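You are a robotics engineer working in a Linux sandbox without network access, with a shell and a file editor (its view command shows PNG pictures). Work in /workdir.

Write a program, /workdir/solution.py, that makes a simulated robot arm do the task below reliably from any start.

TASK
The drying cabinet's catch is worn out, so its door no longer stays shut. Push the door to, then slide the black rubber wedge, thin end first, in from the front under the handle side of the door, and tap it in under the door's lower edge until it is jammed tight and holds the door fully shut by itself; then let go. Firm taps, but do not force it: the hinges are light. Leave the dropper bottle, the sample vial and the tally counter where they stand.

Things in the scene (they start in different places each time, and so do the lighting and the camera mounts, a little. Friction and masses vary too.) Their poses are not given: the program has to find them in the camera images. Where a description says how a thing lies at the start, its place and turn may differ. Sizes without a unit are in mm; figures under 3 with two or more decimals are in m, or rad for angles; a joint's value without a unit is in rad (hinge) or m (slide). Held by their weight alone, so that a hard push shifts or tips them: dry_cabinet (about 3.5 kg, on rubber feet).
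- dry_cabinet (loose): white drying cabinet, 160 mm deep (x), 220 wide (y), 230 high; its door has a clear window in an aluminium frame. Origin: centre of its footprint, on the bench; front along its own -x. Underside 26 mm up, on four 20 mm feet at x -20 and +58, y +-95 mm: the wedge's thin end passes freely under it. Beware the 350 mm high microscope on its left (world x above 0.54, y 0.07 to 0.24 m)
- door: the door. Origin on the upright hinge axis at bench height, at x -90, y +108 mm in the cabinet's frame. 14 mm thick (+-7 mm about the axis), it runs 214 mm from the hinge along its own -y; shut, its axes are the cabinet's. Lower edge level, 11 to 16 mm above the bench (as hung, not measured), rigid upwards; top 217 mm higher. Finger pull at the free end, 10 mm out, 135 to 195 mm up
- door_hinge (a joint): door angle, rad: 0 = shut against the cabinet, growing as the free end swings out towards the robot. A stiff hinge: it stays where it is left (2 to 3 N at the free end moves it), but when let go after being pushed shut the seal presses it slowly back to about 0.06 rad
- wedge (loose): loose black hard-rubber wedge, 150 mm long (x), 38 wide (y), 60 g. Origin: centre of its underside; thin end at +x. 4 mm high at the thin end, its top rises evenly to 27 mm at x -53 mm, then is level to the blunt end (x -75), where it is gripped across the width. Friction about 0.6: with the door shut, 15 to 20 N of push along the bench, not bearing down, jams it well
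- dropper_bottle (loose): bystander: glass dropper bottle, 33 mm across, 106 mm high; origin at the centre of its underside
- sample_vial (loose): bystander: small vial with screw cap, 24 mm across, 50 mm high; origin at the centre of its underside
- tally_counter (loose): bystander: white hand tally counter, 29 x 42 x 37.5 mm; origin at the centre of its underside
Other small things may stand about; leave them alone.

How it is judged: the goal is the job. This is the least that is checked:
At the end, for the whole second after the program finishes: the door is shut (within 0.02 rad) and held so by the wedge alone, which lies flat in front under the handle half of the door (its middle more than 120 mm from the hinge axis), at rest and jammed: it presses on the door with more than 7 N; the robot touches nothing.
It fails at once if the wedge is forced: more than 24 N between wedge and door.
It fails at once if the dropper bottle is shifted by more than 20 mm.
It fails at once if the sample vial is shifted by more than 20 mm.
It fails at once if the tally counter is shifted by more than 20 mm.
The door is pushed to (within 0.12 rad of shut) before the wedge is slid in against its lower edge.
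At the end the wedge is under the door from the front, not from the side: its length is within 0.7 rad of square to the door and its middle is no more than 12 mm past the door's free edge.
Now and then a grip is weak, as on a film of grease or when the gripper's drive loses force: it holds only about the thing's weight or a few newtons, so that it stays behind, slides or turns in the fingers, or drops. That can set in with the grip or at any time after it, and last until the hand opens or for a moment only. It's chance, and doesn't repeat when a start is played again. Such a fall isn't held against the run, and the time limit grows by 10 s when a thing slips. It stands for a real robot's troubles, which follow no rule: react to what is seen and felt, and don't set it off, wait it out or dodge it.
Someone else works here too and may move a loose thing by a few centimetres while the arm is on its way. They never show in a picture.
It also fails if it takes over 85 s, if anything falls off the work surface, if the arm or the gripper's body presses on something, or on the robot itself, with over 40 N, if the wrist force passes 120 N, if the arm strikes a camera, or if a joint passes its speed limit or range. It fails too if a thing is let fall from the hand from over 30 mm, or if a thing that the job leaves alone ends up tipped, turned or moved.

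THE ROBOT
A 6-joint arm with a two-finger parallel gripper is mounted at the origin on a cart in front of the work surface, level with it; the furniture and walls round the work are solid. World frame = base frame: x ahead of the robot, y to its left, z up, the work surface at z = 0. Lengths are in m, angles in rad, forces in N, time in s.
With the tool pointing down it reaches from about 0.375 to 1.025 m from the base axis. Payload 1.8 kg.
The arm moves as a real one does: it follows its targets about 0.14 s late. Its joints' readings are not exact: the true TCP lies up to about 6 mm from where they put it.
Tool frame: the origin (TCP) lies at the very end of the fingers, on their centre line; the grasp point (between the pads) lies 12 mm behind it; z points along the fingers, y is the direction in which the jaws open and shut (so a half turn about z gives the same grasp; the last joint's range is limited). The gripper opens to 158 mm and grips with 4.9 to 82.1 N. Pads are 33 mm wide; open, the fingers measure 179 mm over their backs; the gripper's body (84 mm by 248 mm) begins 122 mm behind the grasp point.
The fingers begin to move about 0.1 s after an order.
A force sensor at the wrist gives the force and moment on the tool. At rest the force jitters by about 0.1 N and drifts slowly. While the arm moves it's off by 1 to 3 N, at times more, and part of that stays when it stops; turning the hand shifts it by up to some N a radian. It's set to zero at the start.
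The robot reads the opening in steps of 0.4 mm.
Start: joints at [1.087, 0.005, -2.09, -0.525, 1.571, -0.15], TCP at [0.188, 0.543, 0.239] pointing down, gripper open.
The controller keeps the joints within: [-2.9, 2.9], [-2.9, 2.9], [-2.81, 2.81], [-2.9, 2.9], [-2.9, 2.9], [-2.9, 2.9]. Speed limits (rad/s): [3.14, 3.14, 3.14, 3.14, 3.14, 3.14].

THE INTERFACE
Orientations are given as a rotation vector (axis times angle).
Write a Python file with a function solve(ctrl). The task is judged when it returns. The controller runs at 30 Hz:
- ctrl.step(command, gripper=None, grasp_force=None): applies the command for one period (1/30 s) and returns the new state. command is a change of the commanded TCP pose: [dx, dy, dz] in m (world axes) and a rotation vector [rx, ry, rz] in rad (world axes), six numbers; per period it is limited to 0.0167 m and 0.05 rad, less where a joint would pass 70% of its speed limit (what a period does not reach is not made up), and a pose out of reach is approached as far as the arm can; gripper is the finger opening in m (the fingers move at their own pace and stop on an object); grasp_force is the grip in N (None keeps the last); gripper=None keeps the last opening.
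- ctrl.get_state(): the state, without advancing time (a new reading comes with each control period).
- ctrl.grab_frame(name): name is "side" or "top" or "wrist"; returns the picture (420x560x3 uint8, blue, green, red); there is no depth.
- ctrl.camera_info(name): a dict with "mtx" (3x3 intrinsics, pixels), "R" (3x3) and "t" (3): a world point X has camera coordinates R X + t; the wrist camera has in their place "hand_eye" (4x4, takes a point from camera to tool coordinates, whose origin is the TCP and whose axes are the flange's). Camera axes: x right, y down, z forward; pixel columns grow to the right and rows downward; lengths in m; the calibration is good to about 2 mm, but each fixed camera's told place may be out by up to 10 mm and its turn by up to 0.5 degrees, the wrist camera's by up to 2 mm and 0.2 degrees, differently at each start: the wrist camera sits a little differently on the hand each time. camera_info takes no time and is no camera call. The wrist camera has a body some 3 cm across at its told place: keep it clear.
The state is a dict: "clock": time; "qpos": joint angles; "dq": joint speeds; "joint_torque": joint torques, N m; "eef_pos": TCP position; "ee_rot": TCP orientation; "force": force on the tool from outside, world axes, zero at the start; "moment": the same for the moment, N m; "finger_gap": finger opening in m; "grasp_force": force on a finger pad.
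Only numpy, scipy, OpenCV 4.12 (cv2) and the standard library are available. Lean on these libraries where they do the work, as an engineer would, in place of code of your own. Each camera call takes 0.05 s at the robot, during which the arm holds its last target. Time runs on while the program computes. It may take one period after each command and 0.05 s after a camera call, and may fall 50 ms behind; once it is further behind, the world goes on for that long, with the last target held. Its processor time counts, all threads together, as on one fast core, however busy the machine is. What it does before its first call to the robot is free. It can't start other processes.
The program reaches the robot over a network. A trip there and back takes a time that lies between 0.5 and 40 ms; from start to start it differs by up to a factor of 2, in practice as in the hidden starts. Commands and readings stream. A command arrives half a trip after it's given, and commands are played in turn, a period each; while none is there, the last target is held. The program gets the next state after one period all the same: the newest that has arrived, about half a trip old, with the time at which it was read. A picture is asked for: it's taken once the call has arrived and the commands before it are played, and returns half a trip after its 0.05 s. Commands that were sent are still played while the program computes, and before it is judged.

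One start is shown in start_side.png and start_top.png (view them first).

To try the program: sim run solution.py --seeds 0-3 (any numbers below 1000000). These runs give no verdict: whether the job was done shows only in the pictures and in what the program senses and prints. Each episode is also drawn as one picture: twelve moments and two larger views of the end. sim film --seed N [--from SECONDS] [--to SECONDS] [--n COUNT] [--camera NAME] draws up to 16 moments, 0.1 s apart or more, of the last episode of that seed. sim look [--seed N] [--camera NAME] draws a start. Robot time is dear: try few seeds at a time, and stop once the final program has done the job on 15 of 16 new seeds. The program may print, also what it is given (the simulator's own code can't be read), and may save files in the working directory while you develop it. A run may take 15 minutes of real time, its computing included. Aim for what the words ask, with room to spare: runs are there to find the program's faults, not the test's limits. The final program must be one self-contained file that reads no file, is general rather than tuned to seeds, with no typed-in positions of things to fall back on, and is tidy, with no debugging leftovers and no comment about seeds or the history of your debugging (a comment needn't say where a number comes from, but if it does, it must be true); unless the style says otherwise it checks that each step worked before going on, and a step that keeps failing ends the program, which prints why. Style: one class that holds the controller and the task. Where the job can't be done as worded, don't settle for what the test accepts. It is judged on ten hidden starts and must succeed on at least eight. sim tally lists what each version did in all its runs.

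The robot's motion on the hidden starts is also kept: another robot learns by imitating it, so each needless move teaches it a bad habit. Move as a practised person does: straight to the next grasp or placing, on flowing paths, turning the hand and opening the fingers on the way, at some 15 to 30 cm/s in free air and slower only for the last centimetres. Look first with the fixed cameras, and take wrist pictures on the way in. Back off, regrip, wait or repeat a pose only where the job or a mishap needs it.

View /workdir/start_side.png

View /workdir/start_top.png

```bash
cd /workdir; ls -la; sim --help; sim run --help; sim look --help; sim film --help; nproc; python3 -V
```

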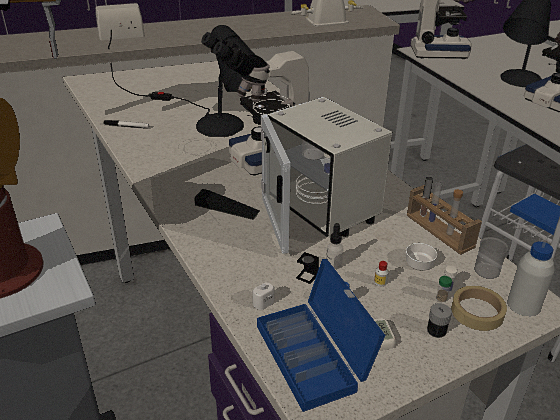

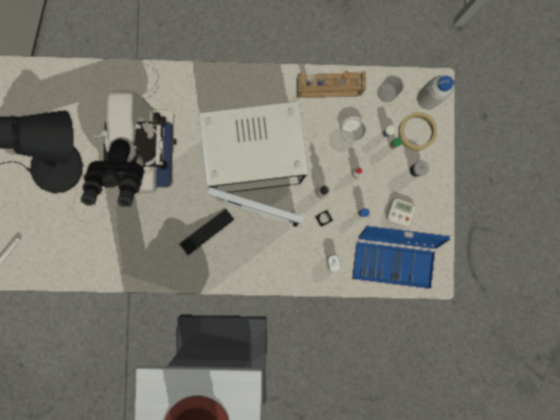

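```text
total 688
drwxr-xr-x  3 agent agent   4096 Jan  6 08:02 .
drwxr-xr-x 23 root  root    4096 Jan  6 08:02 ..
drwxr-xr-x  2 agent agent   4096 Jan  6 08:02 pics
-rw-r--r--  1 agent agent 444357 Jan  1  1970 start_side.png
-rw-r--r--  1 agent agent 243994 Jan  1  1970 start_top.png
usage: sim [-h] {run,look,film,tally} ...

positional arguments:
  {run,look,film,tally}

options:
  -h, --help            show this help message and exit
usage: sim run [-h] [--seeds SEEDS] [--film] program

positional arguments:
  program

options:
  -h, --help     show this help message and exit
  --seeds SEEDS
  --film
usage: sim look [-h] [--seed SEED] [--camera CAMERA]

options:
  -h, --help       show this help message and exit
  --seed SEED
  --camera CAMERA
usage: sim film [-h] [--seed SEED] [--from START] [--to STOP] [--n N]
                [--camera CAMERA]

options:
  -h, --help       show this help message and exit
  --seed SEED
  --from START
  --to STOP
  --n N
  --camera CAMERA
4
Python 3.13.15
```

```bash
cd /workdir; mkdir -p d; cat > grab.py <<'E'
import numpy as np, cv2, pickle, os, glob
def solve(ctrl):
    n=len(glob.glob('d/g*.pkl'))
    out={}
    for c in ('side','top','wrist'):
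        out[c]=ctrl.grab_frame(c); out[c+'_i']=ctrl.camera_info(c)
    out['s']=ctrl.get_state()
    print(n,{k:v for k,v in out.items() if k.endswith('_i') or k=='s'} if n<2 else '')
    pickle.dump(out,open('d/g%02d.pkl'%n,'wb'))
E
time sim run grab.py --seeds 0-1; ls d pics; sim tally
```

```bash
cd /workdir; sim look --seed 2; sim look --seed 2 --camera wrist; ls pics
```

```text
seed 0: ran (1.45 s)
  peaks (forces smoothed over 0.04 s; joint_speed as a share of its limit): {'wrist_N': 0.73, 'joint_speed': 0.0}
  printed:
    0 {'side_i': {'mtx': array([[597.57746193,   0.        , 281.42733126],
           [  0.        , 597.57746193, 209.44102457],
           [  0.        ,   0.        ,   1.        ]]), 'R': array([[ 0.85698093, -0.51482831, -0.02314091],
           [-0.30873385, -0.47692703, -0.82293622],
           [ 0.41263433,  0.71238503, -0.56766229]]), 't': array([-0.56239708,  0.12261537,  1.21677488])}, 'top_i': {'mtx': array([[529.00136052,   0.        , 262.64961395],
           [  0.        , 529.00136052, 208.60364913],
           [  0.        ,   0.        ,   1.        ]]), 'R': array([[-1.57854376e-04, -9.99999265e-01,  1.20202860e-03],
           [-9.98016170e-01,  8.18638957e-05, -6.29580561e-02],
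           [ 6.29579115e-02, -1.20958219e-03, -9.98015450e-01]]), 't': array([-0.1374102 ,  0.58132008,  1.3162896 ])}, 'wrist_i': {'mtx': array([[339.42627513,   0.        , 275.41880569],
           [  0.        , 339.42627513, 204.92637176],
           [  0.        ,   0.        ,   1.        ]]), 'hand_eye': array([[-6.24846014e-04, -9.74136109e-01, -2.25961169e-01,
             7.71899608e-02],
           [ 9.99999359e-01, -3.95305926e-04, -1.06108424e-03,
            -4.22170878e-03],
           [ 9.44316688e-04, -2.25961687e-01,  9.74135732e-01,
            -2.27767710e-01],
           [ 0.00000000e+00,  0.00000000e+00,  0.00000000e+00,
             1.00000000e+00]])}, 's': {'clock': 0.15, 'qpos': array([ 1.08754343,  0.00552792, -2.09969952, -0.51876994,  1.57088709,
           -0.15050057]), 'dq': array([-0.00331049, -0.00175184,  0.00268768, -0.00307215, -0.00425688,
            0.00051292]), 'joint_torque': array([-7.27852669e-04, -3.85931118e+01,  2.36335045e+01, -5.34589566e+00,
           -3.61372452e-03,  8.88779871e-03]), 'eef_pos': array([0.18461692, 0.53745256, 0.23197313]), 'ee_rot': array([ 2.55290271,  1.81877226, -0.0219648 ]), 'force': array([0.12459084, 0.11786097, 0.16491836]), 'moment': array([ 0.00203786,  0.00352142, -0.00181228]), 'grasp_force': 0.0, 'finger_gap': 0.157746}}
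seed 1: ran (1.45 s)
  peaks (forces smoothed over 0.04 s; joint_speed as a share of its limit): {'wrist_N': 0.73, 'joint_speed': 0.0}
  printed:
    0 {'side_i': {'mtx': array([[597.57746193,   0.        , 281.42733126],
           [  0.        , 597.57746193, 209.44102457],
           [  0.        ,   0.        ,   1.        ]]), 'R': array([[ 0.86346263, -0.50432371, -0.00948044],
           [-0.3071432 , -0.51077131, -0.80297928],
           [ 0.40011915,  0.69625445, -0.59593154]]), 't': array([-0.57436129,  0.09668077,  1.22514621])}, 'top_i': {'mtx': array([[529.00136052,   0.        , 262.64961395],
           [  0.        , 529.00136052, 208.60364913],
           [  0.        ,   0.        ,   1.        ]]), 'R': array([[-0.0191611 , -0.99981144,  0.00315262],
           [-0.99906536,  0.01902442, -0.03881329],
           [ 0.038746  , -0.00389338, -0.99924151]]), 't': array([-0.13982286,  0.54652068,  1.32213133])}, 'wrist_i': {'mtx': array([[339.42627513,   0.        , 275.41880569],
           [  0.        , 339.42627513, 204.92637176],
           [  0.        ,   0.        ,   1.        ]]), 'hand_eye': array([[-6.24846014e-04, -9.74136109e-01, -2.25961169e-01,
             7.71899421e-02],
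           [ 9.99999359e-01, -3.95305926e-04, -1.06108424e-03,
            -4.22193278e-03],
           [ 9.44316688e-04, -2.25961687e-01,  9.74135732e-01,
            -2.27769603e-01],
           [ 0.00000000e+00,  0.00000000e+00,  0.00000000e+00,
             1.00000000e+00]])}, 's': {'clock': 0.15, 'qpos': array([ 1.08754533,  0.00552108, -2.09969671, -0.51876198,  1.57088315,
           -0.15049632]), 'dq': array([-0.00338738, -0.00165102,  0.00328434, -0.00250734, -0.00457196,
           -0.00059884]), 'joint_torque': array([ 2.64048689e-03, -3.85911028e+01,  2.36315322e+01, -5.34752510e+00,
            3.70349042e-04, -7.62642186e-03]), 'eef_pos': array([0.18461674, 0.53745192, 0.231977  ]), 'ee_rot': array([ 2.55290259,  1.81876771, -0.02195957]), 'force': array([-0.12471473,  0.27461194,  0.29127405]), 'moment': array([-0.00068181, -0.00312108,  0.00719134]), 'grasp_force': 0.0, 'finger_gap': 0.157746}}
2 run
d:
g00.pkl

pics:
version 1, grab.py: 2 runs, on seeds 0-1; peak wrist force 1 N, highest fall 20 mm, largest shift of a thing to be left alone 0 mm
The program as it stands hasn't run.

real	0m11.368s
user	0m0.041s
sys	0m0.012s
```

```text
picture: /workdir/pics/look_1.png
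picture: /workdir/pics/look_2.png
look_1.png
look_2.png
```

View /workdir/pics/look_1.png

View /workdir/pics/look_2.png

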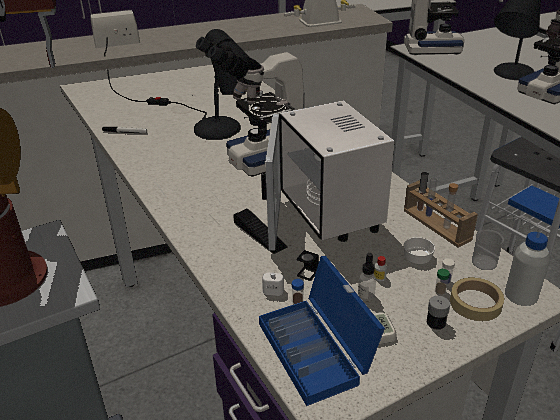

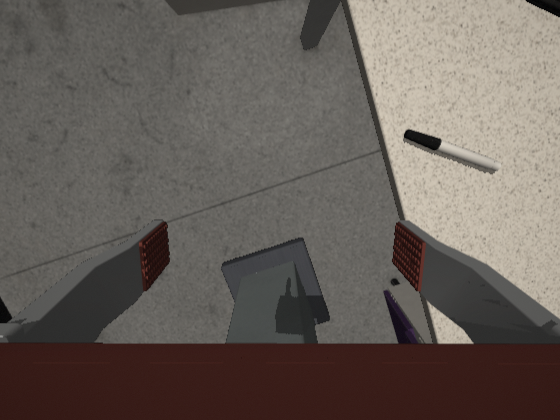

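```bash
cd /workdir; rm d/*; cat > grab.py <<'E'
import numpy as np, cv2, pickle, os, glob
def solve(ctrl):
    out={}
    for c in ('side','top'):
        out[c]=ctrl.grab_frame(c); out[c+'_i']=ctrl.camera_info(c)
    n='%06d'%(abs(out['top_i']['t'][0])*1e8%1e6)
    print(n)
    pickle.dump(out,open('d/g%s.pkl'%n,'wb'))
E
sim run grab.py --seeds 0-9 | grep -E '^seed|^    [0-9]' | paste - - | tee seedmap.txt
cat > mont.py <<'E'
import pickle,cv2,numpy as np
ids=[l.split()[-1] for l in open('seedmap.txt')]
T=[];S=[]
for i,n in enumerate(ids):
    d=pickle.load(open(f'd/g{n}.pkl','rb')); pickle.dump(d,open(f'd/s{i}.pkl','wb'))
    T.append(cv2.resize(d['top'][70:320,130:380],None,fx=1.6,fy=1.6,interpolation=cv2.INTER_CUBIC))
    S.append(cv2.resize(d['side'][80:330,160:410],None,fx=1.6,fy=1.6,interpolation=cv2.INTER_CUBIC))
cv2.imwrite('pics/T.png',np.vstack([np.hstack(T[:5]),np.hstack(T[5:])]))
cv2.imwrite('pics/S.png',np.vstack([np.hstack(S[:5]),np.hstack(S[5:])]))
E
python3 mont.py
```

View /workdir/pics/T.png

View /workdir/pics/S.png

```text
seed 0: ran (1.4 s)	    741019
seed 1: ran (1.4 s)	    982286
seed 2: ran (1.4 s)	    198203
seed 3: ran (1.4 s)	    732304
seed 4: ran (1.4 s)	    746699
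seed 5: ran (1.4 s)	    063536
seed 6: ran (1.4 s)	    630433
seed 7: ran (1.4 s)	    694351
seed 8: ran (1.4 s)	    643961
seed 9: ran (1.4 s)	    755974
```

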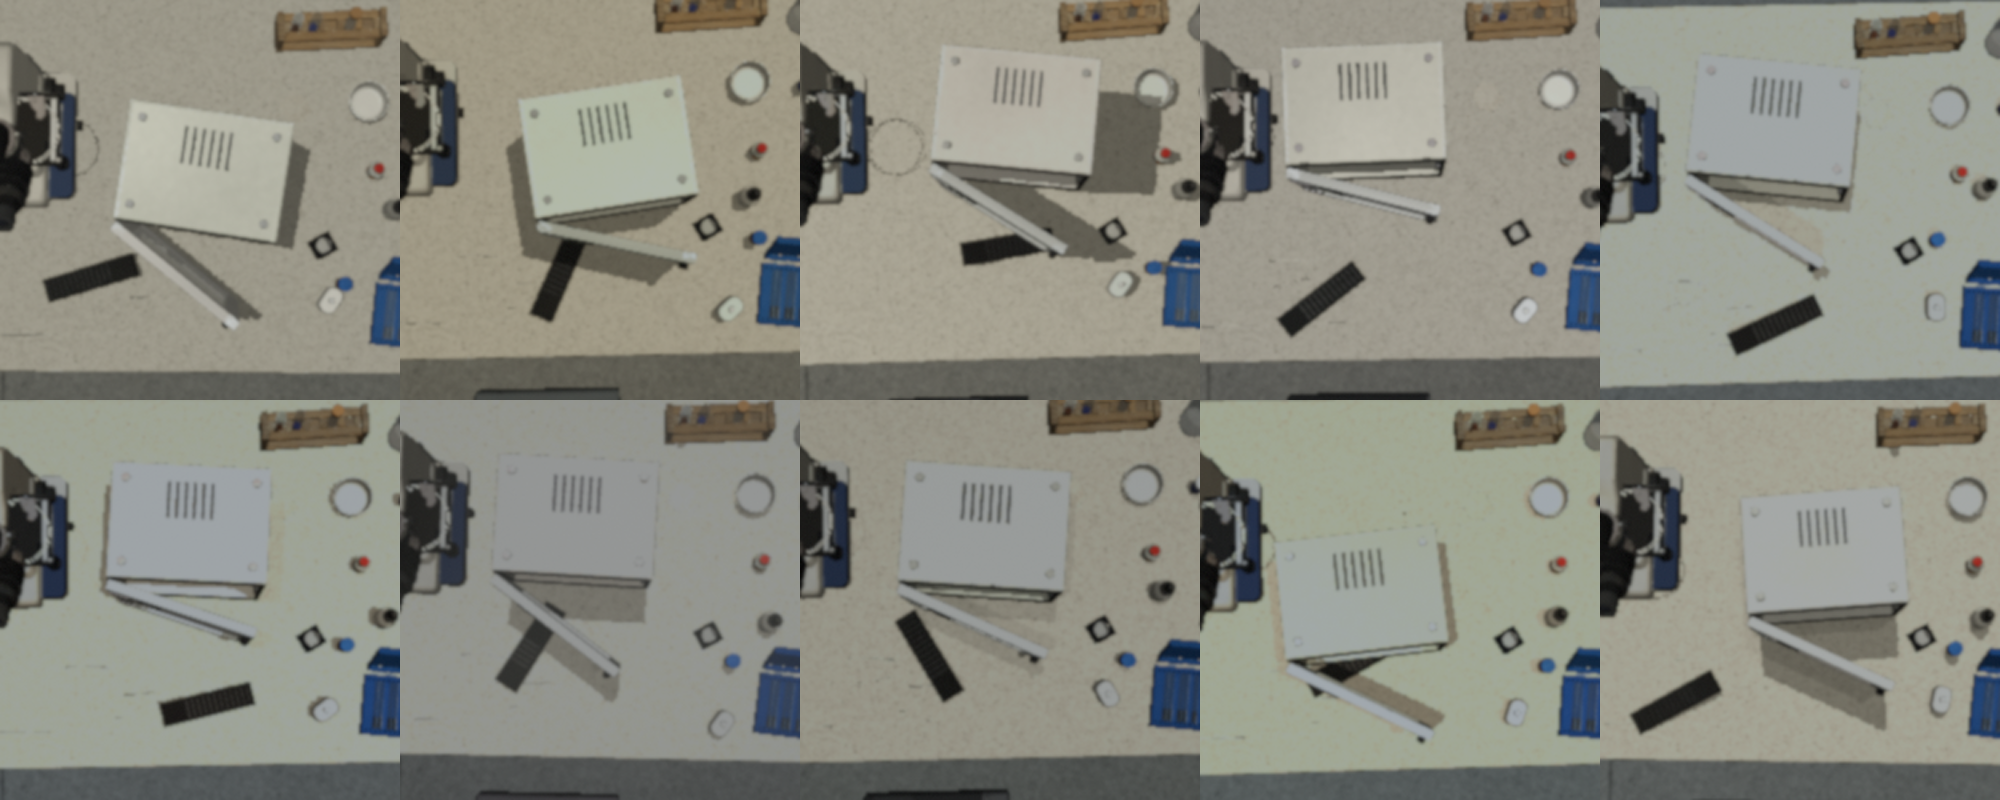

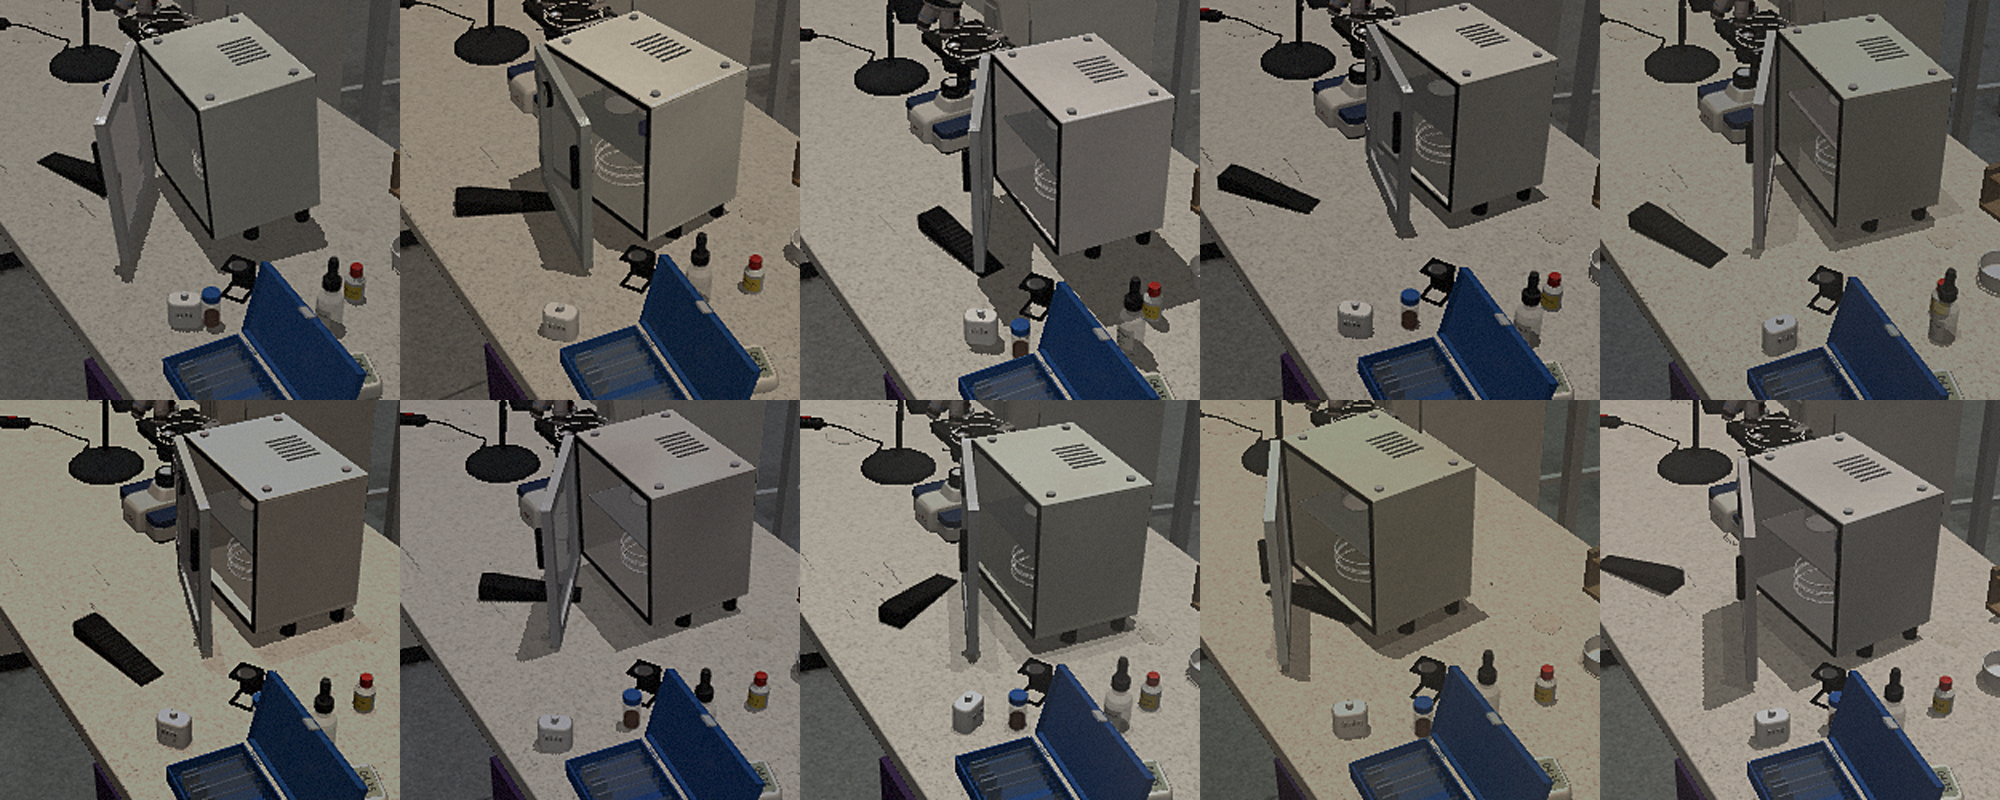

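```bash
cd /workdir; rm d/g*; cat > mont2.py <<'E'
import pickle,cv2,numpy as np
rows=[]
for i in (8,1,6):
    d=pickle.load(open(f'd/s{i}.pkl','rb'))
    g=lambda a:(255*(a/255.)**0.7).astype(np.uint8)
    rows.append(np.vstack([cv2.resize(g(d['top'][110:300,160:350]),None,fx=3.5,fy=3.5,interpolation=cv2.INTER_CUBIC),cv2.resize(g(d['side'][80:270,190:380]),None,fx=3.5,fy=3.5,interpolation=cv2.INTER_CUBIC)]))
    for c in('top','side'):
        I=d[c+'_i'];print(-I['R'].T@I['t'])
cv2.imwrite('pics/T.png',np.hstack(rows))
E
python3 mont2.py
```

View /workdir/pics/T.png

```text
[ 0.46957282 -0.14341555  1.36459705]
[ 0.04512326 -1.09198427  0.79840963]
[ 0.49210343 -0.14504618  1.34278158]
[ 0.0354299  -1.09329576  0.80229073]
[ 0.47680087 -0.16568557  1.37257392]
[ 0.01894246 -1.09917828  0.80597738]
```

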